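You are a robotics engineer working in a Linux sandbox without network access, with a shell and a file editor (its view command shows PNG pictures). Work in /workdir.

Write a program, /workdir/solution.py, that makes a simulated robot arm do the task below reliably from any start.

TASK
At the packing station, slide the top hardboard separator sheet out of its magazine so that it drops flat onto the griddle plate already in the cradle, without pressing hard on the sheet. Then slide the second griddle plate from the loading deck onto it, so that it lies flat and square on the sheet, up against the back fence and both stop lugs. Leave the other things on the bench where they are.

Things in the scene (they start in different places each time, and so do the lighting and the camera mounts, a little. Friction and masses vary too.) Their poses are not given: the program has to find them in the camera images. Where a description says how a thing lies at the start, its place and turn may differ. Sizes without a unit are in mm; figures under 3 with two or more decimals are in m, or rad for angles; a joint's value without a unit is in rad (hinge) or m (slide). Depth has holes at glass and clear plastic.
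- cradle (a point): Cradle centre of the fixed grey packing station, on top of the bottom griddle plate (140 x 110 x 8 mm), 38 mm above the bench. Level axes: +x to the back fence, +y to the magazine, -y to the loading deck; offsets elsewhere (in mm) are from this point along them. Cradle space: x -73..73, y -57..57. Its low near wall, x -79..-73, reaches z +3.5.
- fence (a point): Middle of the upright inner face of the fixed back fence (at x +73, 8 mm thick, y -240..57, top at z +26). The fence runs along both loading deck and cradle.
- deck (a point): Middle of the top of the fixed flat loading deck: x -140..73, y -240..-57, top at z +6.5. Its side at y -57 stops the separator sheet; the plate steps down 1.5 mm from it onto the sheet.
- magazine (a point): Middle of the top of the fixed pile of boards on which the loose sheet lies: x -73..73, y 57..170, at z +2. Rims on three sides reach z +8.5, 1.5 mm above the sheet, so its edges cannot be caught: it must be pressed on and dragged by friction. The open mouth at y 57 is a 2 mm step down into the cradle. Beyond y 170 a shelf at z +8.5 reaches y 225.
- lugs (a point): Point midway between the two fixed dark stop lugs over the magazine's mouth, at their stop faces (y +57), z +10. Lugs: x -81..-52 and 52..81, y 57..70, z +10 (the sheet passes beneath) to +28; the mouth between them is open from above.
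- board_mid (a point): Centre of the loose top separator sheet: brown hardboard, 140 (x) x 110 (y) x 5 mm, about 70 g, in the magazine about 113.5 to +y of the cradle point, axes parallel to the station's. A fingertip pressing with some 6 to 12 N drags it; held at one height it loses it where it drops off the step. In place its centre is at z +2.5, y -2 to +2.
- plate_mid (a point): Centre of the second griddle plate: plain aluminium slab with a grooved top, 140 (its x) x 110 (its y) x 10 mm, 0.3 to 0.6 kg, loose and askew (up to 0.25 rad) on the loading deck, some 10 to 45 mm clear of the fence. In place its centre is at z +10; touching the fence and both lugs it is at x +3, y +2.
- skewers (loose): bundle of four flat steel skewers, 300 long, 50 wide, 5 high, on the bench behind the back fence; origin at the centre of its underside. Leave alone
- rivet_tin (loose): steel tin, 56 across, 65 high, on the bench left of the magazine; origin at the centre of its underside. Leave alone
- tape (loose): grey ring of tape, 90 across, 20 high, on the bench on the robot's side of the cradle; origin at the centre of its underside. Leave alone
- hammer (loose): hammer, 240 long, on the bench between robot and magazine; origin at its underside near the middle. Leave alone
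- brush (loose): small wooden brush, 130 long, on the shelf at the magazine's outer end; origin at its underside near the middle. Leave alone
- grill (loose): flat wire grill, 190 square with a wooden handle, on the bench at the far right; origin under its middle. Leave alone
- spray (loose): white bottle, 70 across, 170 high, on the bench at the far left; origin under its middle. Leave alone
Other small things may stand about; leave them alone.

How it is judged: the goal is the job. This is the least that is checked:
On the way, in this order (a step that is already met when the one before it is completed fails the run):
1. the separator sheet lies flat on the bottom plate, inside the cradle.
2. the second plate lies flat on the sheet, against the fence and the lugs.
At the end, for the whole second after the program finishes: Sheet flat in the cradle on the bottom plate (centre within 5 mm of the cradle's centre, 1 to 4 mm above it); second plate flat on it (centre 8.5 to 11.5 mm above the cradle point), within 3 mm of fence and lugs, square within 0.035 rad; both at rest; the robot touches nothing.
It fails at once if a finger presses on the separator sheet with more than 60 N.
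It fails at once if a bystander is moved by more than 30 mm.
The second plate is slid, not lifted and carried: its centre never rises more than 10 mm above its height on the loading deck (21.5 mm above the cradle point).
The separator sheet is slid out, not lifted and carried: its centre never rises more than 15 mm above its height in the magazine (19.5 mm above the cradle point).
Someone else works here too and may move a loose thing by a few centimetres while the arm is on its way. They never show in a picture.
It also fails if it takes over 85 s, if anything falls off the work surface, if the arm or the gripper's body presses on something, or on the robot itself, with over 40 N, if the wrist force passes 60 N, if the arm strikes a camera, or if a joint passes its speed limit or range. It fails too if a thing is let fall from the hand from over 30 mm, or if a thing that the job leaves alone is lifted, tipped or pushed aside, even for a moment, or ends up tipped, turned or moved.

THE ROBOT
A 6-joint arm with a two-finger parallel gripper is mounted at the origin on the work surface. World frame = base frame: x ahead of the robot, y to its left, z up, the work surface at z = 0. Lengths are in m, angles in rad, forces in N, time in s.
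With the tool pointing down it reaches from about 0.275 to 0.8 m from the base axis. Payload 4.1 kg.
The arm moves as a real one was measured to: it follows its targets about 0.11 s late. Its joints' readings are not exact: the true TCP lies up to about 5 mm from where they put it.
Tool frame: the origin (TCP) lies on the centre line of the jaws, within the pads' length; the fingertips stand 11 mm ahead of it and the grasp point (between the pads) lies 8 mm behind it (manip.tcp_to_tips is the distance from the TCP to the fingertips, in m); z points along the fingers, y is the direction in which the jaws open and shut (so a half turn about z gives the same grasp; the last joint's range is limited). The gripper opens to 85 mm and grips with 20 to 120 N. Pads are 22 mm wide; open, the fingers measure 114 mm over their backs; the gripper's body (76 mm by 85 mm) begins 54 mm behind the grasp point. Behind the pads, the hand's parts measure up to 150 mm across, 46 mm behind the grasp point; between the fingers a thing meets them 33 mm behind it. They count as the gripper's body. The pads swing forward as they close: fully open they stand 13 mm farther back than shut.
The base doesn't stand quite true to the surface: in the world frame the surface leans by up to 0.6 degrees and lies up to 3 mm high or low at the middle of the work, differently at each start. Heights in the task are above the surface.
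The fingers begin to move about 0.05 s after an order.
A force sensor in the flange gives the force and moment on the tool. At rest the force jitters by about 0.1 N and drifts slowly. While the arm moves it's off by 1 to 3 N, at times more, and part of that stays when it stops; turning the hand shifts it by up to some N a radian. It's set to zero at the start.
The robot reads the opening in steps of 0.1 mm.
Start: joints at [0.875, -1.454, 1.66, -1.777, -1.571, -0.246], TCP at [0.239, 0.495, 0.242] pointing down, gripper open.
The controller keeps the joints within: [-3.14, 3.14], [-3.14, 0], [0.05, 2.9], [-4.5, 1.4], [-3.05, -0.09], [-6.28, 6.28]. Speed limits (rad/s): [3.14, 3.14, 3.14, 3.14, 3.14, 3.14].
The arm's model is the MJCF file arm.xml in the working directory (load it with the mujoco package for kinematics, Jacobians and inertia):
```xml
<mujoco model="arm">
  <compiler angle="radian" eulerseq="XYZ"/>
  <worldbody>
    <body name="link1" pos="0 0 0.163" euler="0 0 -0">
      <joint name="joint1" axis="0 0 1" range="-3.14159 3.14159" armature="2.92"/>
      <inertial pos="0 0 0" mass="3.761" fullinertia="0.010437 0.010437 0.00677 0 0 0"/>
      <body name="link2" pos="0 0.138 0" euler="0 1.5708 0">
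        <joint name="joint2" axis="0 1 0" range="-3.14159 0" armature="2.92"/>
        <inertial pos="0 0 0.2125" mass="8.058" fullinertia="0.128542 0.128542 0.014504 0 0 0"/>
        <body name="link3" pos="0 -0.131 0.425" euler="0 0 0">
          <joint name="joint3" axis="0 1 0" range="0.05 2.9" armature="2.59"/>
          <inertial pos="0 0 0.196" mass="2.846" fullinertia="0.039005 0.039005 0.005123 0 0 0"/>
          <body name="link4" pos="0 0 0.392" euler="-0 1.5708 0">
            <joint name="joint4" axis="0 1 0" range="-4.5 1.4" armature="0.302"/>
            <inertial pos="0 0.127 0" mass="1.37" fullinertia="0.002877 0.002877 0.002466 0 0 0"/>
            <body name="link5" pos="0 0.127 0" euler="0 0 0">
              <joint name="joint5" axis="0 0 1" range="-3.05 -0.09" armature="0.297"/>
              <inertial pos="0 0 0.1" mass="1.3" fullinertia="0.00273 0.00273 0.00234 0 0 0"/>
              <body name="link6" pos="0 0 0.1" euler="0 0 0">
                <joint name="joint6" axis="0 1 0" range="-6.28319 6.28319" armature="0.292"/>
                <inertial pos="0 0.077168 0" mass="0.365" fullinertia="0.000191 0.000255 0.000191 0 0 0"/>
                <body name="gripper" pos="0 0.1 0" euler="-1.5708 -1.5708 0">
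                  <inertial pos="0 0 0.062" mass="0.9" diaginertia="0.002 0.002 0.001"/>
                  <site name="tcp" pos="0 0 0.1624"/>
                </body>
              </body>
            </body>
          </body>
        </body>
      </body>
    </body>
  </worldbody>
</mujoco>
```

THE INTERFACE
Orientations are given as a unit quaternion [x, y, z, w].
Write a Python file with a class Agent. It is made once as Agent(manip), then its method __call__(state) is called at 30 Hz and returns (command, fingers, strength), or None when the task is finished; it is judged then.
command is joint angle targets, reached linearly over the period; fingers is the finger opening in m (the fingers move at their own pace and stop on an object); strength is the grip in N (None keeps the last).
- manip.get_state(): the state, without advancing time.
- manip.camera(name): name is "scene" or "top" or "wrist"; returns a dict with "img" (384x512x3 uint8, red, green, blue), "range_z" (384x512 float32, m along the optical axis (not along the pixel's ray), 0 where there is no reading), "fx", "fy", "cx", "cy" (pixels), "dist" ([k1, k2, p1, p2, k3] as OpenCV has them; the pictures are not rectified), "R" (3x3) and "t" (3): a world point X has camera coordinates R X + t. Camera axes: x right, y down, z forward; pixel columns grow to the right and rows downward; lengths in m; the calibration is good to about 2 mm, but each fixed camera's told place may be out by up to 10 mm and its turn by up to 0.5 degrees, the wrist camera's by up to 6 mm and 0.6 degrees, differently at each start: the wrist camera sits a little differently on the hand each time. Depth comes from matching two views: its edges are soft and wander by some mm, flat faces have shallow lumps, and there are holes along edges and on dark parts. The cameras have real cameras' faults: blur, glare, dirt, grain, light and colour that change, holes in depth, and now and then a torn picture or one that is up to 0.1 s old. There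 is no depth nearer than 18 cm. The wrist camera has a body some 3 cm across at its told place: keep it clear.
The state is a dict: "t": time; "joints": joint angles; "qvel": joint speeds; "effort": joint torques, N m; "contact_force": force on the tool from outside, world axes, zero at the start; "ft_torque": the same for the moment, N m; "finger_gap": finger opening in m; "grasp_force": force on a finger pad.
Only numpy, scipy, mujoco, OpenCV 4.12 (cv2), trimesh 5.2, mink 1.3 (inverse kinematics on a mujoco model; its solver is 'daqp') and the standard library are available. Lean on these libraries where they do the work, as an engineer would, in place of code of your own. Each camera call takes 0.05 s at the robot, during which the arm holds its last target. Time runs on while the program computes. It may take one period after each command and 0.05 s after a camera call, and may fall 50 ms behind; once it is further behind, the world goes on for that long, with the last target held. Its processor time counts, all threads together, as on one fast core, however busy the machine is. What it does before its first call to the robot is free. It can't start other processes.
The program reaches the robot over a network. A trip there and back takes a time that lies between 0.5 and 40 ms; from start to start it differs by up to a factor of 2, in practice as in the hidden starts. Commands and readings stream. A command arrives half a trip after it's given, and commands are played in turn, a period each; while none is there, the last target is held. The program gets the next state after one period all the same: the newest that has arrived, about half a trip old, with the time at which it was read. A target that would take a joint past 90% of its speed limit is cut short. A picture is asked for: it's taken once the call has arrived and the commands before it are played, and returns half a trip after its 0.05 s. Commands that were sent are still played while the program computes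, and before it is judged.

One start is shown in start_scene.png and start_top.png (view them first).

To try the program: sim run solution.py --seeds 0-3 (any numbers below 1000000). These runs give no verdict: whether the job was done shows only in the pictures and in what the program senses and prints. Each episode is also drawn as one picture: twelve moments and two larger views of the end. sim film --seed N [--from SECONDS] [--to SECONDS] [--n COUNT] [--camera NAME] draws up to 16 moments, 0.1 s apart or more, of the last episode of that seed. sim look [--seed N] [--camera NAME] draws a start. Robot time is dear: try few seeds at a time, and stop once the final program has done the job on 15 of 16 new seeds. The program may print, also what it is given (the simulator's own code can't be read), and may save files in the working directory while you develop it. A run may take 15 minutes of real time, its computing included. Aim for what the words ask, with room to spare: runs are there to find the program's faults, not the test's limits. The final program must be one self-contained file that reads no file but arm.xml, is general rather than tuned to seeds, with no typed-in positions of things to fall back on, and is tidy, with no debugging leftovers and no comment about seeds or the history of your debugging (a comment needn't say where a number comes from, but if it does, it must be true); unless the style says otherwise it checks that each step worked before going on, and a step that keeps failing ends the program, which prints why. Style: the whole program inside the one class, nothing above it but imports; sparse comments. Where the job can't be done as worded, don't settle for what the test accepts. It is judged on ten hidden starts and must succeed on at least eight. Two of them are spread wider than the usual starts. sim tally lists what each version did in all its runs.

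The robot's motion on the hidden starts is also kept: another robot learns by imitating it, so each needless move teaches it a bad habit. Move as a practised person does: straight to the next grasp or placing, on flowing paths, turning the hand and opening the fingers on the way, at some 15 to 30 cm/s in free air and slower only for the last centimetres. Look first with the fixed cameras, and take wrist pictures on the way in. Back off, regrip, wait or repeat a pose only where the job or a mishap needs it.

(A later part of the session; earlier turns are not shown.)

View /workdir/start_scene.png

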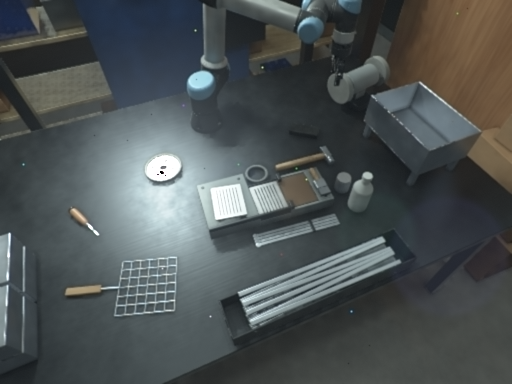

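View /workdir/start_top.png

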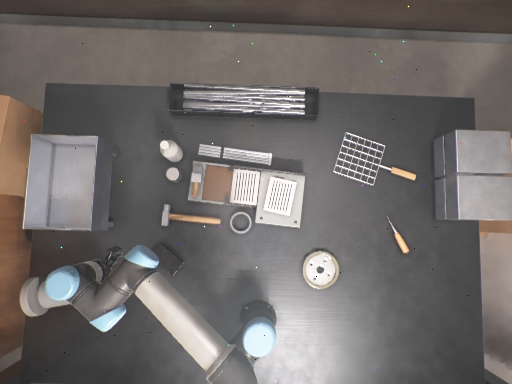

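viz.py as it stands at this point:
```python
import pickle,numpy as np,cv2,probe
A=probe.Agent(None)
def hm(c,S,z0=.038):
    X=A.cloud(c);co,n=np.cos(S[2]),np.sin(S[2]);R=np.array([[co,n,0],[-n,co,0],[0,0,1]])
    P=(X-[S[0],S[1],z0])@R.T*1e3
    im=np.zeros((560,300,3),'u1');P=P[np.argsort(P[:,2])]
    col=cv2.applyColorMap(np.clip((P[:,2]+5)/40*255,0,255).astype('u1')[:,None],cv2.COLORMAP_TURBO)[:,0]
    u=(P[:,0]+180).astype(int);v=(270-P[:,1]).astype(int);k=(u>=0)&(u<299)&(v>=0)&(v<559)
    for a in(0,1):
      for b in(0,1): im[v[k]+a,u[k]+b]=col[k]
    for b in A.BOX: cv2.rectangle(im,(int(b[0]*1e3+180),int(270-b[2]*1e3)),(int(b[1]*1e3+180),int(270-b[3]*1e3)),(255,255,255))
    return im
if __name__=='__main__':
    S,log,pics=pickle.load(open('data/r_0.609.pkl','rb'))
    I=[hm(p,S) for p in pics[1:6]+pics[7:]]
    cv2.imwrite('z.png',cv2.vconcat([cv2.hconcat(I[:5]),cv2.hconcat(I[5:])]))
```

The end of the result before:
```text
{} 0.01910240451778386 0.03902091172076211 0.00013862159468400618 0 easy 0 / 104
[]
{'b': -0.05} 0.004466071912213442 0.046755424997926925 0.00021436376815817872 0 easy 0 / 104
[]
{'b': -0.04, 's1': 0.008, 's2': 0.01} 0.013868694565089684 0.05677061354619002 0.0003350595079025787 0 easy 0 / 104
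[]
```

```bash
cd /workdir; cat > solution.py <<'E'
from collections import deque

import cv2
import mink
import mujoco
import numpy as np
from scipy.interpolate import CubicHermiteSpline
from scipy.spatial.transform import Rotation


class Agent:
    """Drags the separator sheet into the cradle, then pushes the plate onto it.

    Lengths are in mm. A hand pose is (x, y, z, yaw) of the fingertips, pointing down,
    with the jaws opening along x. Poses are in the station's frame unless called world.
    """

    class Failed(Exception):
        pass

    DT = 1 / 30
    # Boxes: x from, x to, y from, y to, top.
    STATION = np.array([
        [-140, 73, -240, -57, 6.5],  # deck
        [73, 81, -240, 57, 26],  # fence
        [-79, -73, -57, 57, 3.5],  # near wall
        [-73, 73, -57, 57, 0],  # bottom plate
        [-73, 73, 57, 170, 2],  # pile
        [-81, -73, 57, 170, 8.5], [73, 81, 57, 170, 8.5],  # rims
        [-81, 81, 170, 225, 8.5],  # shelf
        [-81, -52, 57, 70, 28], [52, 81, 57, 70, 28],  # lugs
    ])
    SLAB = np.array([[-70, 70, -55, 55, 0.0]])
    CRADLE_HEIGHT = 38
    MOUTH = 57
    SHEET_HOME = -2
    PLATE_HOME = np.array([3.0, 2.0])
    PAD_HALF_WIDTH, PAD_THICKNESS = 11, 7
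    PUSH_HEIGHT, PUSH_GAP = 10, 60
    LOOK_HEIGHT = 110
    STANDOFF = 15
    CREEP = 12
    PRESS, SEAT = 9, 15

    def __init__(self, manip):
        self.manip = manip
        self.model = mujoco.MjModel.from_xml_path("arm.xml")
        self.commanded = mink.Configuration(self.model)
        self.measured = mink.Configuration(self.model)
        self.task = mink.FrameTask("tcp", "site", position_cost=1.0, orientation_cost=1.0)
        self.limits = [mink.ConfigurationLimit(self.model)]
        self.forces = deque(maxlen=8)
        self.tare = np.zeros(3)
        self.velocity = np.zeros(4)
        self.gap = 85.0
        self.rays = {}
        self.script = self.job()

    def __call__(self, state):
        self.state = state
        self.forces.append(np.asarray(state["contact_force"]))
        try:
            next(self.script)
        except StopIteration:
            return None
        except self.Failed as why:
            print("Stopped:", why)
            return None
        return self.joint_targets(), self.gap / 1000, 30.0

    # The job

    def job(self):
        self.commanded.update(self.state["joints"])
        self.target = self.hand()
        self.find_station()
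        yield from self.place_sheet()
        yield from self.place_plate()
        print("Done: sheet in the cradle, plate %.1f mm from the fence and %.1f mm from the lugs."
              % self.plate_gaps())

    def place_sheet(self):
        self.gap = 0.0
        yield from self.glide([-4, self.sheet - 10, 150, 0], 230, [20, -35, -100, 0])
        yield from self.look(locate=True)
        for _ in range(3):
            yield from self.drag_sheet()
            y = self.pose()[1]
            yield from self.glide([-3, y - 25, 85, 0], 150, [-10, -90, 90, 0])
            yield from self.look()
            if self.sheet_in_place():
                return
        raise self.Failed("the sheet does not drop flat into the cradle")

    def place_plate(self):
        self.gap = self.PUSH_GAP
        x, y, yaw = self.plate
        yield from self.glide([x - 10, y - 25, self.LOOK_HEIGHT, yaw / 2], 170, [-20, -110, -25, 0])
        yield from self.look(plate=True)
        for _ in range(5):
            across, along = self.PLATE_HOME - self.plate[:2]
            if across > 0.55 * max(along, 0) + 2:
                yield from self.push_to_fence()
            else:
                yield from self.push_to_lugs()
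            x, y, _ = self.plate
            yield from self.glide([x, y - 50, self.LOOK_HEIGHT, 0], 150)
            yield from self.look(plate=True)
            if self.plate_in_place():
                return
        raise self.Failed("the plate does not seat against the fence and the lugs")

    def drag_sheet(self):
        # Pressed ahead of its middle, the sheet noses down the step without a sudden drop.
        inset = 35
        start, end = self.sheet - 55 + inset, self.SHEET_HOME - 55 + inset

        def top(y):
            return 5 + 2 * inset / (inset + max(self.MOUTH - y, 0))

        yield from self.glide([0, start, top(start) + 9, 0], 110, [0, 0, -self.CREEP, 0])
        yield from self.touch_down()
        first = self.pose(self.hand())
        pose, speed = self.pose(), 0.0
        sliding = deque(maxlen=15)
        while pose[1] > end - 9:
            _, drag, press = self.force()
            if pose[1] > end + 3:
                sliding.append(drag)
            elif drag > np.median(sliding or [0]) + 3.5:
                break
            speed = self.paced(speed, pose[1] - end - 6, 70, 25)
            y = pose[1] - speed * self.DT
            pose[2] += top(y) - top(pose[1]) + 0.35 * (press - self.PRESS) * self.DT
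            pose[1] = y
            yield from self.step(pose)
        self.velocity[:] = 0
        # The two ends of the stroke give the station's height and lean as the arm feels them.
        last = self.pose(self.hand())
        self.level += last[2] - 5
        if first[1] - last[1] > 80 and self.force()[2] > 2:
            lean = (first[2] - top(start) - last[2] + 5) / (first[1] - last[1])
            lean = np.clip(lean, -0.02, 0.02)
            self.lean += lean
            self.level -= lean * last[1]
        self.sheet = self.SHEET_HOME

    def touch_down(self):
        self.tare = np.median(self.forces, axis=0)
        pose = self.pose()
        floor, held = pose[2] - 25, 0
        while held < 3:
            if self.force()[2] > 3.5:
                pose[2] = self.pose(self.hand())[2] - 0.09 * self.PRESS
                held += 1
            else:
                pose[2] -= self.CREEP * self.DT
                held = 0
            if pose[2] < floor:
                raise self.Failed("the fingers do not meet the sheet")
            yield from self.step(pose)

    def push_to_lugs(self):
        """One stroke on the rear edge that steers the plate along the fence into its corner."""
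        self.gap = self.PUSH_GAP
        x, y, yaw = self.plate
        run = max(self.PLATE_HOME[1] - y, 1)
        # The fingers work left of the middle and end a little turned, which keeps the plate's
        # leading corner on the fence. They drift past the fence line and slip along the edge.
        drift = min(run / 120, 1) * np.array([10, 20])

        def hand(travel):
            share = travel / run
            turn = np.interp(share, [0, 0.5], [yaw, -0.04])
            side = np.interp(share, [0, 0.7, 1], [x, *(self.PLATE_HOME[0] + drift)])
            reach = self.turned([-25, -55 - self.PAD_HALF_WIDTH], turn)
            return np.array([side + reach[0], y + travel + reach[1], self.PUSH_HEIGHT, turn])

        if not (yield from self.lower_beside(hand(-self.STANDOFF))):
            return
        travel = yield from self.push(hand, run, 1)
        if abs(travel - run) < 15:
            yield from self.seat()
            self.plate = np.array([*self.PLATE_HOME, 0])
        else:
            self.plate[1] += max(travel, 0)
        yield from self.glide(self.pose() + [-3, -7, 10, 0], 45, [0, 0, 80, 0])

    def seat(self):
        """Holds the plate to the lugs and wipes it along them until the fence stops it."""
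        pose = self.pose()
        while pose[0] < 20:
            side, ahead, _ = -self.force()
            if side > 0.8 * self.SEAT:
                break
            pose[:2] += np.array([20, 0.5 * (self.SEAT - ahead)]) * self.DT
            yield from self.step(pose)
        self.velocity[:] = 0

    def push_to_fence(self):
        """For a plate too far from the fence to be steered there from behind."""
        self.gap = 0.0
        x, y, yaw = self.plate
        edge = self.plate[:2] + self.turned([-70 - self.PAD_THICKNESS, 0], yaw)
        run = max(self.plate_gaps()[2], 0)

        def hand(travel):
            return np.array([edge[0] + travel, edge[1], self.PUSH_HEIGHT, yaw])

        if (yield from self.lower_beside(hand(-self.STANDOFF))):
            yield from self.push(hand, run, 0)
            self.plate[0] += run
            yield from self.glide(self.pose() + [-7, 0, 10, 0], 45, [0, 0, 80, 0])

    def lower_beside(self, pose):
        """Comes down next to the plate; rises again and says so if the fingers land on something."""
        yield from self.glide(pose + [0, 0, 16, 0], 130, [0, 0, -45, 0])
        self.tare = np.median(self.forces, axis=0)
        for _ in self.glide(pose, 25):
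            yield
            if self.force()[2] > 8:
                self.target, self.velocity = self.hand() + [0, 0, 2, 0], np.zeros(4)
                yield from self.glide(self.pose() + [0, 0, 20, 0], 60, [0, 0, 80, 0])
                return False
        return True

    def push(self, hand, run, axis):
        """Follows hand(travel) until the plate stops, which is expected at travel = run."""
        travel, speed = -self.STANDOFF, 0.0
        while travel < run + 14:
            near = travel > run - 14
            if -self.force()[axis] > (10 if near else 18):
                if not near:
                    self.target = self.hand()
                break
            speed = self.paced(speed, run - 10 - travel, 70, self.CREEP)
            travel += speed * self.DT
            yield from self.step(hand(travel))
        self.velocity[:] = 0
        return travel

    def sheet_in_place(self):
        x, y, z = self.points.T
        ends = [z[(abs(x) < 60) & (abs(y - at) < 10)] for at in (-35, 35)]
        heights = [np.median(end) for end in ends if len(end) > 20]
        return self.sheet < 4 and bool(heights) and all(abs(h - 5) < 1.0 for h in heights)

    def plate_gaps(self):
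        corners = np.array([[70, 55], [70, -55], [-70, 55]])
        x, y = (self.plate[:2] + self.turned(corners, self.plate[2])).T
        return 73 - min(x[:2]), self.MOUTH - min(y[::2]), 73 - max(x[:2])

    def plate_in_place(self):
        return max(self.plate_gaps()) < 2.2 and abs(self.plate[2]) < 0.02

    # Motion

    @staticmethod
    def turned(xy, angle):
        c, s = np.cos(angle), np.sin(angle)
        return np.asarray(xy) @ np.array([[c, s], [-s, c]])

    def world(self, pose):
        x, y, z, yaw = pose
        return np.array([*(self.origin + self.turned([x, y], self.heading)),
                         z + self.level + self.lean * y, yaw + self.heading])

    def pose(self, world=None):
        world = self.target if world is None else world
        x, y = self.turned(world[:2] - self.origin, -self.heading)
        return np.array([x, y, world[2] - self.level - self.lean * y, world[3] - self.heading])

    def force(self):
        force = self.forces[-1] - self.tare
        return np.array([*self.turned(force[:2], -self.heading), force[2]])

    def tip_length(self):
        """The pads swing back on an arc as they open."""
        gap = 1000 * self.state["finger_gap"]
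        return 1000 * self.manip.tcp_to_tips - 13 * (max(gap - 10, 0) / 75) ** 2

    def hand(self):
        """World pose of the fingertips by the joint readings."""
        self.measured.update(self.state["joints"])
        tcp = self.measured.get_transform_frame_to_world("tcp", "site")
        jaws = tcp.rotation().as_matrix()[:, 1]
        return np.array([*(1000 * tcp.translation() - [0, 0, self.tip_length()]),
                         np.arctan2(jaws[1], jaws[0])])

    def joint_targets(self):
        c, s = np.cos(self.target[3]), np.sin(self.target[3])
        down = mink.SO3.from_matrix(np.array([[-s, c, 0], [c, s, 0], [0, 0, -1.0]]))
        tcp = (self.target[:3] + [0, 0, self.tip_length()]) / 1000
        self.task.set_target(mink.SE3.from_rotation_and_translation(down, tcp))
        for _ in range(3):
            rate = mink.solve_ik(self.commanded, [self.task], self.DT, "daqp", 1e-6, limits=self.limits)
            self.commanded.integrate_inplace(rate, self.DT)
        return self.commanded.q

    def step(self, pose):
        target = self.world(pose)
        self.velocity, self.target = (target - self.target) / self.DT, target
        yield

    def paced(self, speed, distance, fast, slow):
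        """Next speed of a stroke that has slowed down by the time the distance is covered."""
        accel = 250
        return min(speed + accel * self.DT, fast, np.sqrt(slow ** 2 + 2 * accel * max(distance, 0)))

    def glide(self, pose, speed, passing=(0, 0, 0, 0)):
        """Curves on from the present motion to a pose, passed at the given velocity."""
        goal = self.world(pose)
        passing = np.array([*self.turned(passing[:2], self.heading), *passing[2:]])
        move = goal - self.target
        ticks = int(np.ceil(max(np.linalg.norm(move[:3]) / speed, abs(move[3]), 0.2) / self.DT))
        curve = CubicHermiteSpline([0, ticks * self.DT], [self.target, goal], [self.velocity, passing])
        for t in np.arange(1, ticks + 1) * self.DT:
            self.target, self.velocity = curve(t), curve(t, 1)
            yield

    # Vision

    def cloud(self, name, stride):
        """World points from a new depth picture."""
        view = self.manip.camera(name)
        depth = view["range_z"][::stride, ::stride]
        if name not in self.rays:
            v, u = np.indices(depth.shape).reshape(2, -1) * float(stride)
            lens = np.array([[view["fx"], 0, view["cx"]], [0, view["fy"], view["cy"]], [0, 0, 1]])
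            rays = cv2.undistortPoints(np.c_[u, v][:, None], lens, np.asarray(view["dist"]))[:, 0]
            self.rays[name] = np.c_[rays, np.ones(len(rays))]
        seen = depth.ravel() > 0
        return 1000 * (self.rays[name][seen] * depth.reshape(-1, 1)[seen] - view["t"]) @ view["R"]

    def match(self, xy, raised, boxes, yaws, cell):
        """Pose (x, y, yaw) at which the boxes' outline best covers the raised points, and its score."""
        ring = 4 * cell
        half = int((np.hypot(abs(boxes[:, :2]).max(), abs(boxes[:, 2:4]).max()) + ring) / cell)
        edges = [np.arange(lo, hi + cell, cell) for lo, hi in zip(xy.min(0), xy.max(0) + cell)]
        votes = np.histogram2d(*xy.T, edges, weights=np.where(raised, 1, -1))[0]
        votes = np.pad(np.sign(votes), half).astype(np.float32)
        x, y = np.mgrid[-half:half + 1, -half:half + 1] * cell
        outside = np.min([np.maximum.reduce([b[0] - x, x - b[1], b[2] - y, y - b[3]]) for b in boxes], 0)
        shape = np.select([outside < 0, outside < ring], [1, -1]).astype(np.float32)
        found = []
        for yaw in yaws:
            turn = cv2.getRotationMatrix2D((half, half), np.degrees(yaw), 1)
            scores = cv2.matchTemplate(votes, cv2.warpAffine(shape, turn, shape.shape), cv2.TM_CCORR)
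            _, score, _, (j, i) = cv2.minMaxLoc(scores)
            found.append((score / abs(shape).sum(), edges[0][i] + cell / 2, edges[1][j] + cell / 2, yaw))
        score, *pose = max(found)
        return np.array(pose), score

    def find_station(self):
        """Rough poses from the fixed cameras: the station is a block of known outline on the bench."""
        for name in ("top", "scene", "top", "scene"):
            points = self.cloud(name, 1)
            x, y, z = points.T
            points = points[(x > 200) & (x < 900) & (abs(y) < 500) & (abs(z) < 150)]
            if len(points) < 5000:
                continue
            basis = np.c_[points[:, :2], np.ones(len(points))]
            height = points[:, 2] - np.median(points[:, 2])
            for band in (15, 8, 5):
                bench = abs(height) < band
                height = points[:, 2] - basis @ np.linalg.lstsq(basis[bench], points[bench, 2])[0]
            raised = (height > 26) & (height < 75)
            station, score = self.match(points[:, :2], raised, self.STATION, np.arange(-0.9, 0.9, 0.04), 6)
            if score > 0.6:
                break
        else:
            raise self.Failed("the station is not in view")
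        self.origin, self.heading = station[:2], station[2]
        self.level, self.lean = self.CRADLE_HEIGHT, 0.0
        self.frame = Rotation.from_euler("z", self.heading), np.array([*self.origin, self.level])
        self.points = np.c_[self.turned(points[:, :2] - self.origin, -self.heading), height - self.level]
        self.sheet = self.STATION[4, 2:4].mean()
        self.find_plate()

    def find_plate(self):
        x, y, z = self.points.T
        area = (x > -160) & (x < 70) & (y > -260) & (y < 54) & (z < 22)
        raised = z[area] > 11
        if raised.sum() < 100:
            raise self.Failed("the plate is not in view")
        self.plate, _ = self.match(self.points[area, :2], raised, self.SLAB, np.arange(-0.6, 0.61, 0.06), 4)

    def find_sheet(self):
        x, y, z = self.points.T
        lane = (abs(x) < 45) & (y > -57) & (y < 168)
        votes = np.where(z[lane] > np.where(y[lane] > self.MOUTH, 4.5, 2.5), 1, -1)
        places = np.arange(self.SHEET_HOME, 116.0)
        scores = (abs(y[lane] - places[:, None]) < 55) @ votes
        self.sheet = places[scores == scores.max()].mean()

    def surface_offsets(self, points):
        """Signed distance of points from the modelled scene, its normals, and which are on the plate."""
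        sheet = self.SLAB + [0, 0, self.sheet, self.sheet, np.interp(self.sheet, [0, self.MOUTH], [5, 7])]
        plate = self.SLAB + [0, 0, 0, 0, np.interp(self.plate[1], [-self.MOUTH, 0], [16.5, 15])]
        boxes = np.vstack([self.STATION, sheet, plate]).astype(np.float32)
        xy = np.repeat(points.T[:2, None].astype(np.float32), len(boxes), 1)
        xy[:, -1] = self.turned(points[:, :2] - self.plate[:2], -self.plate[2]).T
        xy -= (boxes[:, [0, 2]] + boxes[:, [1, 3]]).T[..., None] / 2
        half = (boxes[:, [1, 3]] - boxes[:, [0, 2]]).T[..., None] / 2
        beyond = np.stack([*(abs(xy) - half), points[:, 2].astype(np.float32) - boxes[:, 4:]])
        distance = beyond.max(0)
        box, each = distance.argmin(0), np.arange(len(points))
        normals = np.eye(3)[beyond[:, box, each].argmax(0)]
        normals[:, :2] *= np.sign(xy[:, box, each]).T
        on_plate = box == len(boxes) - 1
        normals[on_plate, :2] = self.turned(normals[on_plate, :2], self.plate[2])
        return distance[box, each], normals, on_plate

    def align(self, cloud, scales, plate):
        """Robust point-to-plane fit of the station's frame, and optionally of the plate on it."""
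        for scale in scales:
            turn, shift = self.frame
            points = (cloud - shift) @ turn.as_matrix()
            offsets, normals, on_plate = self.surface_offsets(points)
            moment = np.cross(np.c_[points[:, :2] - self.plate[:2], points[:, 2]], normals)[:, 2]
            rows = np.c_[normals, np.cross(points, normals) / 100,
                         np.c_[normals[:, :2], moment / 100] * (on_plate & plate)[:, None]]
            weighted = rows.T / (1 + (offsets / scale) ** 2)
            change = np.linalg.solve(weighted @ rows + np.eye(9), weighted @ offsets)
            self.frame = turn * Rotation.from_rotvec(change[3:6] / 100), shift + turn.apply(change[:3])
            self.plate = self.plate + change[6:] / [1, 1, 100]
        turn, shift = self.frame
        self.points = (cloud - shift) @ turn.as_matrix()
        return np.mean(abs(offsets) < 1.5)

    def look(self, locate=False, plate=False):
        """Measures the sheet or the plate with the wrist camera; stops for another picture if need be."""
        before = self.frame, self.sheet, self.plate
        for _ in range(4):
            cloud = self.cloud("wrist", 3)
            turn, shift = self.frame
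            x, y, z = ((cloud - shift) @ turn.as_matrix()).T
            cloud = cloud[(x > -160) & (x < 100) & (y > -260) & (y < 185) & (z > -15) & (z < 45)]
            if len(cloud) > 1000:
                self.align(cloud[::5], (10, 8, 6, 4, 3, 2), False)
                self.find_plate() if plate else self.find_sheet()
                self.quality = self.align(cloud, (3, 2, 1.5, 1.5, 1.5), plate)
                if self.quality > 0.75:
                    break
            self.frame, self.sheet, self.plate = before
            yield from self.glide(self.pose() + [0, 0, 10, 0], 30)
        else:
            raise self.Failed("the wrist camera does not show the station clearly")
        if locate:
            turn, shift = self.frame
            self.origin, self.heading = shift[:2], turn.as_euler("ZYX")[0]
            self.level = shift[2] + turn.apply([0, self.sheet - 20, 0])[2]
E
sed -i 's/% self.plate_gaps())/% self.plate_gaps()[:2])/' solution.py
cat > devtail.py <<'E'

import pickle,time,os
_A=Agent
class Agent(_A):
    def __init__(s,m):
        class M:
            tcp_to_tips=m.tcp_to_tips
            def camera(_,n):
                c=m.camera(n);s._pics.append(dict(c,name=n,st=s.state,t_=s.state['t'],target=s.target.copy()));s._t0=time.process_time();return c
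        s._pics=[];s._log=[];s._ev=[]
        super().__init__(M())
    def look(s,**k):
        yield from super().look(**k)
        R,t=s.frame
        print('look t=%.1f'%s.state['t'],k,'ms %.0f'%(1e3*(time.process_time()-s._t0)),'q %.2f'%s.quality,'frame',t.round(1),R.as_euler('ZYX').round(3),'sheet %.1f'%s.sheet,'plate',s.plate.round(3),'lvl %.1f %.4f'%(s.level,s.lean))
    def find_station(s):
        super().find_station();print('top',s.origin.round(1),round(s.heading,3),s.plate.round(2),'ms %.0f'%(1e3*(time.process_time()-s._t0)))
    def __call__(s,st):
        r=super().__call__(st)
        g=s.script;nm=[]
        while g is not None and getattr(g,'gi_frame',None): nm.append(g.gi_code.co_name);g=g.gi_yieldfrom
        if hasattr(s,'origin'): s._log.append(('/'.join(n for n in nm[2:] if n!='step'),st['t'],s.pose(),s.pose(s.hand()),s.force(),st['finger_gap'],s.hand(),st['contact_force']))
        if r is None:
            for n in('wrist','top'): s.manip.camera(n)
            f='data/d_%d_%d.pkl'%tuple(s.origin);print(f)
            pickle.dump((s._log,s._pics,s.origin,s.heading),open(f,'wb'))
        return r
E
cat solution.py devtail.py > dev.py
cat > off.py <<'E'
import pickle,numpy as np,time,solution
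S,log,pics=pickle.load(open('data/r_0.609.pkl','rb'))
class M:
    tcp_to_tips=.011
    def camera(s,n): return s.c
m=M();a=solution.Agent(m);m.c=pics[2];t=time.time();a.find_station();print(a.origin,a.heading,a.plate,time.time()-t)
for i,k in((3,{}),(4,{}),(8,{}),(9,dict(plate=True)),(10,dict(plate=True))):
    if i==8:a.sheet=-2
    m.c=pics[i];t=time.time();list(a.look(**k));print(i,round(time.time()-t,3),a.quality,a.frame[1].round(1),a.frame[0].as_euler('ZYX').round(3),a.sheet,a.plate.round(3),a.sheet_in_place())
E
OMP_NUM_THREADS=1 python off.py
```

```text
[611.03030782 -46.95130626] -0.21999999999999942 [ -61.96230497 -137.94209486   -0.24      ] 3.211212396621704
3 0.048 0.81551901336074 [605.3 -44.5  45.3] [-0.242  0.005  0.007] 113.0 [ -61.962 -137.942   -0.24 ] False
4 0.051 0.8761851645287229 [605.6 -45.4  45.3] [-0.249  0.005  0.006] 115.0 [ -61.962 -137.942   -0.24 ] False
8 0.069 0.9711018972232692 [606.8 -46.   45. ] [-0.25   0.005  0.004] -2.0 [ -61.962 -137.942   -0.24 ] True
9 0.059 0.9610675808031341 [606.9 -47.5  44.8] [-0.25   0.005  0.003] -2.0 [ -49.384 -140.519   -0.222] True
10 0.15 0.9568988524152655 [607.7 -47.9  44.5] [-0.252  0.005  0.002] -2.0 [ -49.87  -141.744   -0.198] False
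```

```bash
cd /workdir; cat >> off.py <<'E'
import cProfile
m.c=pics[2];cProfile.run('solution.Agent(m).find_station()',sort='tottime',filename='prof')
import pstats;pstats.Stats('prof').sort_stats('tottime').print_stats(5)
for i in(9,10):
  m.c=pics[i];list(a.look(plate=True))
  R,t=a.frame;cl=R.apply(a.points)+t;print(len(cl));a.find_plate();print(a.plate)
  for j in range(12): a.align(cl,(2,2),True);print(a.plate.round(3),a.frame[1].round(1),a.frame[0].as_euler('ZYX').round(3))
E
OMP_NUM_THREADS=1 python off.py
```

```text
[611.03030782 -46.95130626] -0.21999999999999942 [ -61.96230497 -137.94209486   -0.24      ] 0.3938448429107666
3 0.021 0.81551901336074 [605.3 -44.5  45.3] [-0.242  0.005  0.007] 113.0 [ -61.962 -137.942   -0.24 ] False
4 0.022 0.8761851645287229 [605.6 -45.4  45.3] [-0.249  0.005  0.006] 115.0 [ -61.962 -137.942   -0.24 ] False
8 0.031 0.9711018972232692 [606.8 -46.   45. ] [-0.25   0.005  0.004] -2.0 [ -61.962 -137.942   -0.24 ] True
9 0.037 0.9610675808031341 [606.9 -47.5  44.8] [-0.25   0.005  0.003] -2.0 [ -49.384 -140.519   -0.222] True
10 0.126 0.9568988524152655 [607.7 -47.9  44.5] [-0.252  0.005  0.002] -2.0 [ -49.87  -141.744   -0.198] False
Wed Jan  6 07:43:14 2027    prof

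         1419 function calls in 0.320 seconds

   Ordered by: internal time
   List reduced from 165 to 5 due to restriction <5>

   ncalls  tottime  percall  cumtime  percall filename:lineno(function)
       66    0.120    0.002    0.120    0.002 {matchTemplate}
        1    0.086    0.086    0.123    0.123 /workdir/solution.py:323(cloud)
        1    0.029    0.029    0.029    0.029 {undistortPoints}
        1    0.013    0.013    0.314    0.314 /workdir/solution.py:354(find_station)
       66    0.012    0.000    0.012    0.000 {warpAffine}


8168
[ -48.93521552 -138.15142579   -0.24      ]
[ -49.28  -140.068   -0.227] [606.9 -47.5  44.8] [-0.25   0.005  0.003]
[ -49.336 -140.523   -0.223] [606.9 -47.5  44.8] [-0.25   0.005  0.003]
[ -49.329 -140.577   -0.222] [606.9 -47.5  44.8] [-0.25   0.005  0.003]
[ -49.329 -140.579   -0.222] [606.9 -47.5  44.8] [-0.25   0.005  0.003]
[ -49.329 -140.579   -0.222] [606.9 -47.5  44.8] [-0.25   0.005  0.003]
[ -49.329 -140.579   -0.222] [606.9 -47.5  44.8] [-0.25   0.005  0.003]
[ -49.329 -140.579   -0.222] [606.9 -47.5  44.8] [-0.25   0.005  0.003]
[ -49.329 -140.579   -0.222] [606.9 -47.5  44.8] [-0.25   0.005  0.003]
[ -49.329 -140.579   -0.222] [606.9 -47.5  44.8] [-0.25   0.005  0.003]
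[ -49.329 -140.579   -0.222] [606.9 -47.5  44.8] [-0.25   0.005  0.003]
[ -49.329 -140.579   -0.222] [606.9 -47.5  44.8] [-0.25   0.005  0.003]
[ -49.329 -140.579   -0.222] [606.9 -47.5  44.8] [-0.25   0.005  0.003]
7494
[ -48.99588878 -142.90391045   -0.18      ]
[ -49.418 -142.113   -0.192] [607.7 -47.9  44.5] [-0.251  0.005  0.002]
[ -49.634 -141.559   -0.2  ] [607.7 -47.9  44.5] [-0.251  0.005  0.002]
[ -49.645 -141.373   -0.203] [607.7 -47.9  44.5] [-0.251  0.005  0.002]
[ -49.636 -141.344   -0.203] [607.7 -47.9  44.5] [-0.251  0.005  0.002]
[ -49.634 -141.339   -0.204] [607.7 -47.9  44.5] [-0.251  0.005  0.002]
[ -49.634 -141.338   -0.204] [607.7 -47.9  44.5] [-0.251  0.005  0.002]
[ -49.634 -141.338   -0.204] [607.7 -47.9  44.5] [-0.251  0.005  0.002]
[ -49.634 -141.338   -0.204] [607.7 -47.9  44.5] [-0.251  0.005  0.002]
[ -49.634 -141.338   -0.204] [607.7 -47.9  44.5] [-0.251  0.005  0.002]
[ -49.634 -141.338   -0.204] [607.7 -47.9  44.5] [-0.251  0.005  0.002]
[ -49.634 -141.338   -0.204] [607.7 -47.9  44.5] [-0.251  0.005  0.002]
[ -49.634 -141.338   -0.204] [607.7 -47.9  44.5] [-0.251  0.005  0.002]
```

```bash
cd /workdir; sim run dev.py --seeds 0-2
```

```text
seed 0: ran (16.17 s, 0.17 s of it while the program computed)
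  peaks (forces smoothed over 0.04 s; joint_speed as a share of its limit): {'wrist_N': 23.27, 'joint_speed': 0.23}
  printed:
    top [605. -47.] -0.26 [ -49.99 -137.96   -0.18] ms 344
    look t=2.8 {'locate': True} ms 20 q 0.84 frame [604.8 -45.3  45.2] [-0.243  0.006  0.006] sheet 115.0 plate [ -49.987 -137.958   -0.18 ] lvl 45.7 0.0000
    look t=7.9 {} ms 36 q 0.97 frame [606.7 -46.5  45. ] [-0.251  0.005  0.003] sheet -2.0 plate [ -49.987 -137.958   -0.18 ] lvl 43.2 0.0053
    look t=8.7 {'plate': True} ms 44 q 0.96 frame [606.5 -47.7  44.5] [-0.249  0.006  0.003] sheet -2.0 plate [ -48.783 -140.731   -0.218] lvl 43.2 0.0053
    look t=14.7 {'plate': True} ms 136 q 0.96 frame [606.7 -45.8  45.1] [-0.247  0.005  0.004] sheet -2.0 plate [ 3.07   2.836 -0.   ] lvl 43.2 0.0053
    Done: sheet in the cradle, plate -0.1 mm from the fence and -0.8 mm from the lugs.
    data/d_604_-45.pkl
seed 1: ran (17.13 s, 0.81 s of it while the program computed)
  peaks (forces smoothed over 0.04 s; joint_speed as a share of its limit): {'wrist_N': 23.68, 'joint_speed': 0.35}
  printed:
    top [593.  19.] 0.22 [-3.3930e+01 -1.3394e+02 -1.2000e-01] ms 2632
    look t=3.8 {'locate': True} ms 19 q 0.78 frame [590.7   5.   41.7] [ 0.222  0.006 -0.   ] sheet 113.0 plate [-3.39310e+01 -1.33937e+02 -1.20000e-01] lvl 41.7 0.0000
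    look t=9.1 {} ms 48 q 0.97 frame [592.8   3.3  41. ] [ 0.214  0.006 -0.004] sheet -1.0 plate [-3.39310e+01 -1.33937e+02 -1.20000e-01] lvl 40.0 0.0003
    look t=9.9 {'plate': True} ms 76 q 0.96 frame [593.3   2.7  40.7] [ 0.215  0.007 -0.004] sheet -1.0 plate [-2.91660e+01 -1.36757e+02 -1.18000e-01] lvl 40.0 0.0003
    look t=15.7 {'plate': True} ms 136 q 0.96 frame [592.6   4.   41.1] [ 0.217  0.006 -0.003] sheet -1.0 plate [ 3.303  2.114 -0.015] lvl 40.0 0.0003
    Done: sheet in the cradle, plate 0.5 mm from the fence and 0.9 mm from the lugs.
    data/d_590_4.pkl
seed 2: ran (15.57 s, 0.07 s of it while the program computed)
  peaks (forces smoothed over 0.04 s; joint_speed as a share of its limit): {'wrist_N': 22.92, 'joint_speed': 0.25}
  printed:
    top [605. -41.] -0.18 [ -45.98 -125.94    0.18] ms 515
    look t=2.7 {'locate': True} ms 20 q 0.88 frame [599.3 -43.   37.6] [-0.215 -0.009  0.01 ] sheet 113.5 plate [ -45.978 -125.939    0.18 ] lvl 38.5 0.0000
    look t=7.4 {} ms 28 q 0.95 frame [600.4 -44.4  38.1] [-0.215 -0.009  0.007] sheet -1.0 plate [ -45.978 -125.939    0.18 ] lvl 40.0 0.0078
    look t=8.2 {'plate': True} ms 52 q 0.96 frame [601.8 -47.   38.3] [-0.218 -0.009  0.007] sheet -1.0 plate [ -37.461 -131.805    0.148] lvl 40.0 0.0078
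    look t=14.1 {'plate': True} ms 224 q 0.97 frame [600.7 -43.8  38. ] [-0.216 -0.01   0.008] sheet -1.0 plate [ 2.464  2.212 -0.004] lvl 40.0 0.0078
    Done: sheet in the cradle, plate 0.8 mm from the fence and 0.1 mm from the lugs.
    data/d_599_-42.pkl
seed 0 drawn, picture: /workdir/pics/film_6_0.png
seed 1 drawn, picture: /workdir/pics/film_6_1.png
seed 2 drawn, picture: /workdir/pics/film_6_2.png
3 run
```

```bash
cd /workdir; cat > plot.py <<'E'
import pickle,sys,numpy as np,cv2
rows=[];ims=[]
for f in sys.argv[1:]:
    log,pics,o,h=pickle.load(open(f,'rb'))
    t=np.array([l[1] for l in log]);F=np.array([l[4] for l in log]);H=np.array([l[6] for l in log]);P=np.array([l[3] for l in log])
    im=np.full((330,1200,3),255,'u1');X=lambda t:(t/max(t[-1],17)*1190).astype(int)
    for v in range(-25,21,5): cv2.line(im,(0,150-v*6),(1200,150-v*6),(150,150,150) if v==0 else (225,225,225))
    sp=np.r_[0,np.linalg.norm(np.diff(H[:,:3],axis=0),axis=1)/np.maximum(np.diff(t),1e-3)]
    for v,c in((F[:,0],(0,0,255)),(F[:,1],(0,160,0)),(F[:,2],(255,0,0)),(sp/15,(0,0,0)),(np.minimum(P[:,2],24),(200,0,200))): cv2.polylines(im,[np.c_[X(t),150-v*6].astype('i4')],False,c)
    for i in range(1,len(log)):
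        if log[i][0]!=log[i-1][0]: cv2.putText(im,log[i][0].split('/')[-1][:6],(X(t)[i],315+i%2*10),0,.35,(0,0,0))
    rows.append(np.hstack([im,cv2.resize(pics[-2]['img'][...,::-1],(440,330))]))
cv2.imwrite('z.png',np.vstack(rows))
E
python plot.py data/d_604_-45.pkl data/d_590_4.pkl data/d_599_-42.pkl
```

View /workdir/z.png

View /workdir/pics/film_6_1.png

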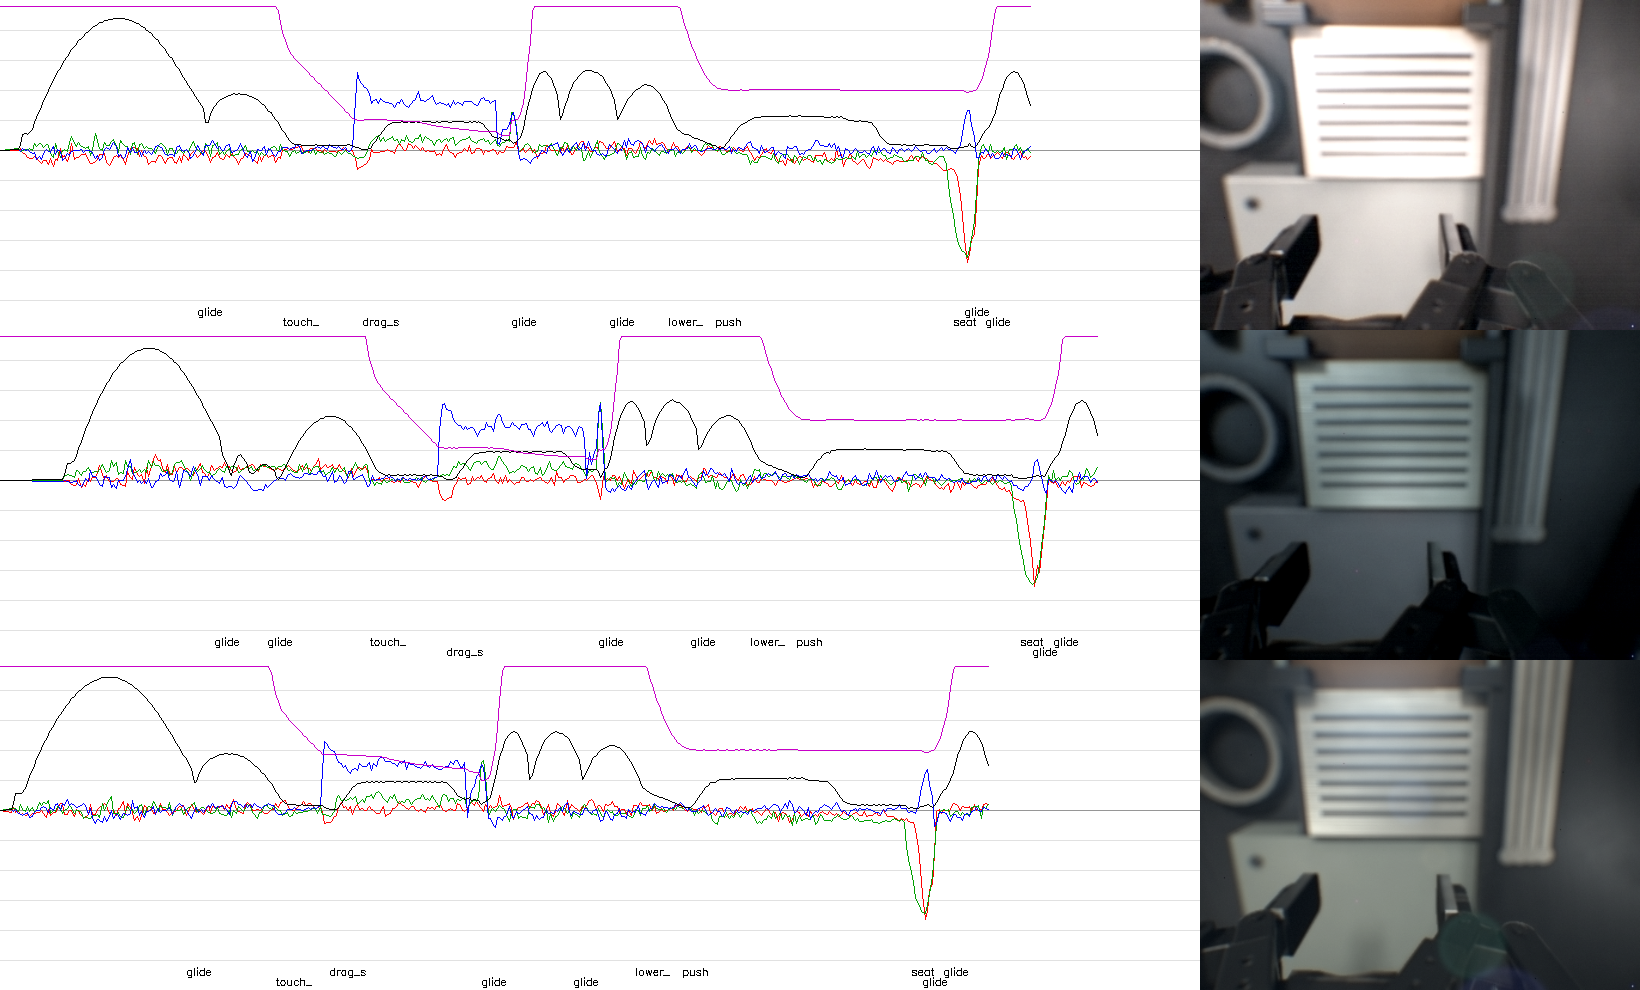

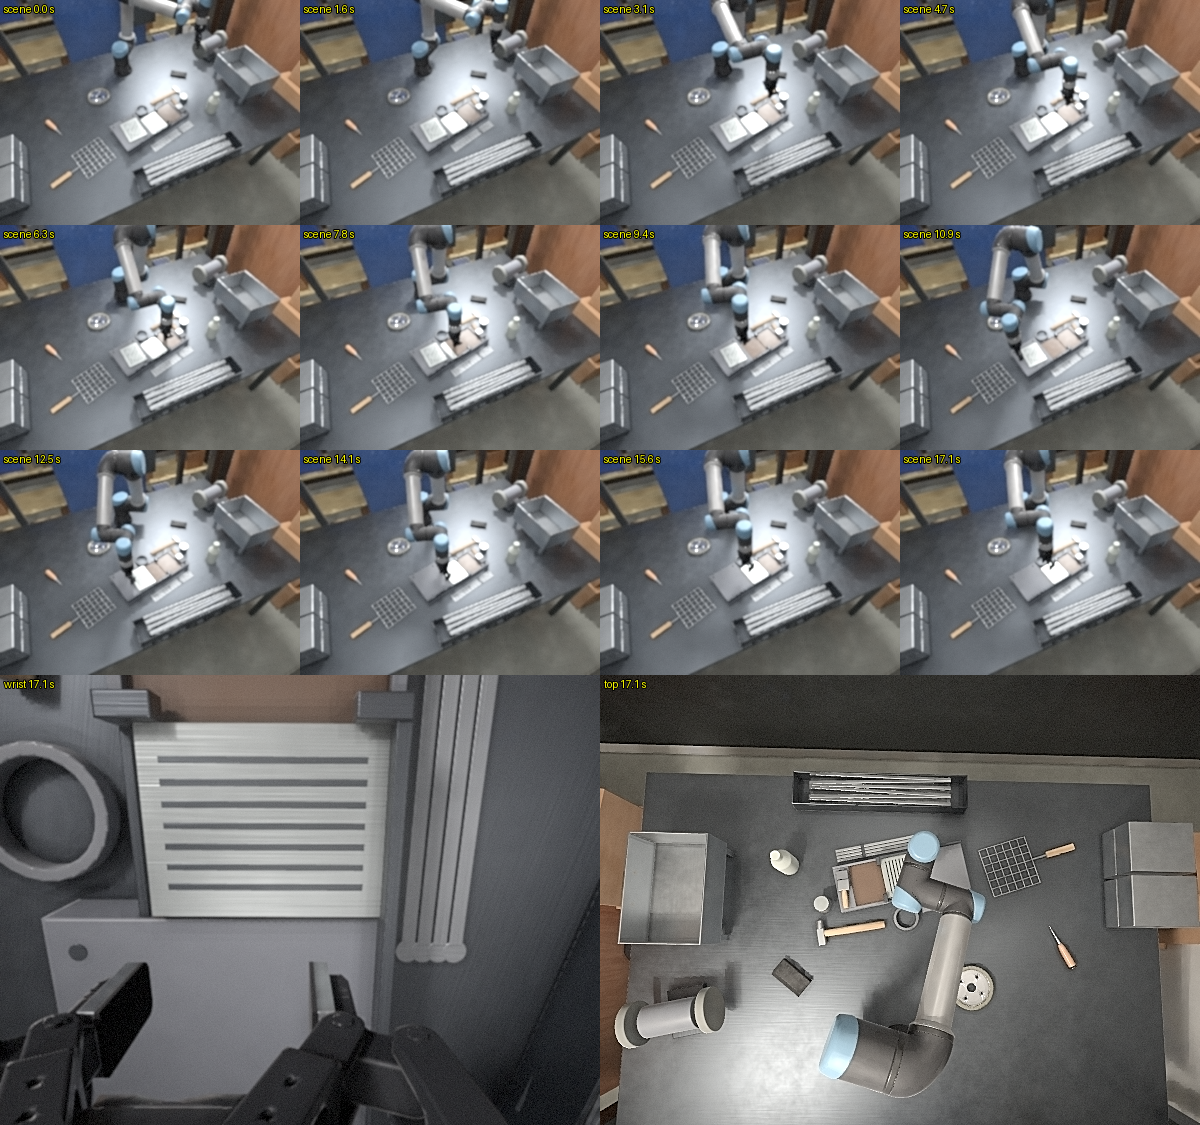

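```bash
cd /workdir; python - <<'E'
s=open('solution.py').read()
def rep(a,b):
    global s
    assert s.count(a)==1,a
    s=s.replace(a,b)
rep('''        self.manip = manip
''','''        cv2.setNumThreads(1)
        self.manip = manip
''')
rep('''        yield from self.glide([-4, self.sheet - 10, 150, 0], 230, [20, -35, -100, 0])
        yield from self.look(locate=True)
''','''        yield from self.glide([-8, self.sheet - 5, 155, 0], 210, [25, -45, -100, 0])
        yield from self.look()
        first = self.frame
        yield from self.glide([0, self.sheet - 23, 90, 0], 110, [0, -8, -95, 0])
        yield from self.look()
        # An old picture taken while descending shows the station too low, so the higher one counts.
        turn, shift = self.frame
        self.origin, self.heading = shift[:2], turn.as_euler("ZYX")[0]
        self.level = max((r.apply([0, self.sheet, 0]) + t)[2] for r, t in (first, self.frame))
''')
rep('''        inset = 35
''','''        inset = 30
''')
rep('''            return 5 + 2 * inset / (inset + max(self.MOUTH - y, 0))
''','''            heel = inset + self.PAD_HALF_WIDTH
            on_step = 2 * heel / max(self.MOUTH - y + inset, heel)
            return 5 + on_step * np.interp(y, [end, end + 6], [0, 1])
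''')
i=s.index('    def look(')
s=s[:i]+'''    def near_station(self, cloud, margin):
        turn, shift = self.frame
        x, y, z = ((cloud - shift) @ turn.as_matrix()).T
        left = np.where(y < -self.MOUTH + margin, -140, -81)
        return cloud[(x > left - margin) & (x < 81 + margin) & (y > -240 - margin) & (y < 170 + margin)
                     & (z > -4 - margin) & (z < 28 + margin)]

    def look(self, plate=False):
        """Measures the sheet or the plate with the wrist camera; stops for another picture if need be."""
        before = self.frame, self.sheet, self.plate
        for _ in range(4):
            cloud = self.cloud("wrist", 3)
            rough = self.near_station(cloud, 18)
            if len(rough) > 1000:
                self.align(rough[::len(rough) // 1000], (10, 10, 8, 8, 6, 6, 4, 4, 3, 2), False)
                cloud = self.near_station(cloud, 4)
                self.align(cloud, (2,), False)
                self.find_plate() if plate else self.find_sheet()
                self.quality = self.align(cloud, (3, 2, 1.5, 1.5, 1.5), plate)
                if self.quality > 0.75:
                    return
            self.frame, self.sheet, self.plate = before
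            yield from self.glide(self.pose() + [0, 0, 10, 0], 30)
        raise self.Failed("the wrist camera does not show the station clearly")
'''
open('solution.py','w').write(s)
E
cat > off.py <<'E'
import pickle,numpy as np,time,solution,glob,sys
from scipy.spatial.transform import Rotation
class M:
    tcp_to_tips=.011
    def camera(s,n): return s.c
rng=np.random.default_rng(0)
for f in sys.argv[1:] or sorted(glob.glob('data/d_*')):
    log,pics,o,h=pickle.load(open(f,'rb'));print(f)
    m=M();a=solution.Agent(m);m.c=pics[0];t=time.process_time();a.find_station();print(a.origin,a.heading,a.plate,time.process_time()-t)
    a.glide=lambda *x:iter(())
    s0=a.frame,a.sheet,a.plate
    m.c=pics[1];E=[]
    for j in range(20):
        a.frame=Rotation.from_euler('z',h+rng.uniform(-.06,.06)),np.r_[o+rng.uniform(-22,22,2),38+rng.uniform(-3,3)];a.sheet,a.plate=s0[1:]
        try: list(a.look());E.append([*(a.frame[1][:2]-o),a.frame[0].as_euler('ZYX')[0]-h,a.sheet-113.5,1-a.quality])
        except a.Failed: E.append([99]*5)
    print(' basin',abs(np.array(E)).max(0).round(3),(np.array(E)[:,0]==99).sum())
    a.frame,a.sheet,a.plate=s0
    for c in pics[1:-1]:
        y=a.turned(c['target'][:2]-o,-h)[1];m.c=c;tt=c['t_']
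        if y<20:a.sheet=-2
        pl=y<-100 or tt>12
        if tt>12:a.plate=np.array([3.,2,0])
        t=time.process_time();list(a.look(plate=pl));print('  ',round(tt,1),round(time.process_time()-t,3),len(a.points),round(a.quality,2),a.frame[1].round(1),a.frame[0].as_euler('ZYX').round(3),a.sheet,a.plate.round(3),a.sheet_in_place())
E
python off.py
```

```text
data/d_590_4.pkl
[593.01593741  19.02886382] 0.22000000000000097 [-3.39306084e+01 -1.33937295e+02 -1.20000000e-01] 0.628445385
 basin [7.057 9.134 0.055 5.    0.159] 0
   3.1 0.025 3368 0.91 [589.7   6.8  41.7] [ 0.206  0.005 -0.001] 112.0 [-3.39310e+01 -1.33937e+02 -1.20000e-01] False
   3.4 0.024 3387 0.96 [590.9   4.5  41.7] [ 0.213  0.006 -0.   ] 113.0 [-3.39310e+01 -1.33937e+02 -1.20000e-01] False
   3.8 0.023 3266 0.95 [590.9   4.2  41.8] [ 0.215  0.007 -0.001] 113.5 [-3.39310e+01 -1.33937e+02 -1.20000e-01] False
   9.1 0.037 8148 0.97 [592.8   3.2  41. ] [ 0.214  0.006 -0.004] -1.0 [-3.39310e+01 -1.33937e+02 -1.20000e-01] True
   9.9 0.042 9000 0.96 [593.3   2.7  40.7] [ 0.215  0.007 -0.004] -2 [-2.9373e+01 -1.3689e+02 -1.2000e-01] True
   15.7 0.127 7628 0.96 [592.5   4.   41.1] [ 0.217  0.006 -0.003] -2 [ 3.1    2.081 -0.009] False
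   15.7 0.131 7497 0.96 [592.5   4.   41.1] [ 0.216  0.006 -0.003] -2 [ 2.044  0.382 -0.006] False
data/d_599_-42.pkl
[605.01407797 -40.98789711] -0.17999999999999938 [ -45.97774564 -125.93922519    0.18      ] 0.38753507099999984
 basin [7.238 2.593 0.024 3.5   0.117] 0
   2.7 0.023 3443 0.96 [599.2 -43.   37.6] [-0.217 -0.009  0.009] 113.5 [ -45.978 -125.939    0.18 ] False
   7.4 0.036 8458 0.95 [600.4 -44.2  38.1] [-0.214 -0.009  0.007] -2.0 [ -45.978 -125.939    0.18 ] True
   8.2 0.042 9151 0.97 [601.7 -47.6  38.3] [-0.218 -0.009  0.007] -2 [ -37.421 -131.293    0.159] True
   14.1 0.13 7990 0.97 [600.7 -43.8  38. ] [-0.216 -0.01   0.008] -2 [ 1.861  1.996 -0.   ] False
   14.1 0.038 7557 0.96 [600.8 -44.1  38. ] [-0.218 -0.01   0.008] -2 [ 1.942  1.753 -0.003] False
data/d_604_-45.pkl
[605.02059987 -46.99687854] -0.25999999999999945 [ -49.98748246 -137.9583071    -0.18      ] 0.4274371590000001
 basin [6.386 2.415 0.027 2.5   0.115] 0
   2.8 0.023 3524 0.96 [605.  -45.1  45.2] [-0.25   0.006  0.006] 114.0 [ -49.987 -137.958   -0.18 ] False
   7.9 0.035 8546 0.97 [606.7 -46.5  45. ] [-0.25   0.005  0.003] -2.0 [ -49.987 -137.958   -0.18 ] True
   8.7 0.041 8971 0.97 [606.5 -47.6  44.5] [-0.248  0.006  0.003] -2 [ -48.886 -140.66    -0.22 ] True
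   14.7 0.129 7444 0.96 [606.7 -45.9  45.1] [-0.247  0.005  0.004] -2 [ 2.665  2.859 -0.   ] False
   14.7 0.133 7423 0.96 [606.6 -45.8  45.1] [-0.245  0.006  0.004] -2 [ 1.711  1.964 -0.008] False
```

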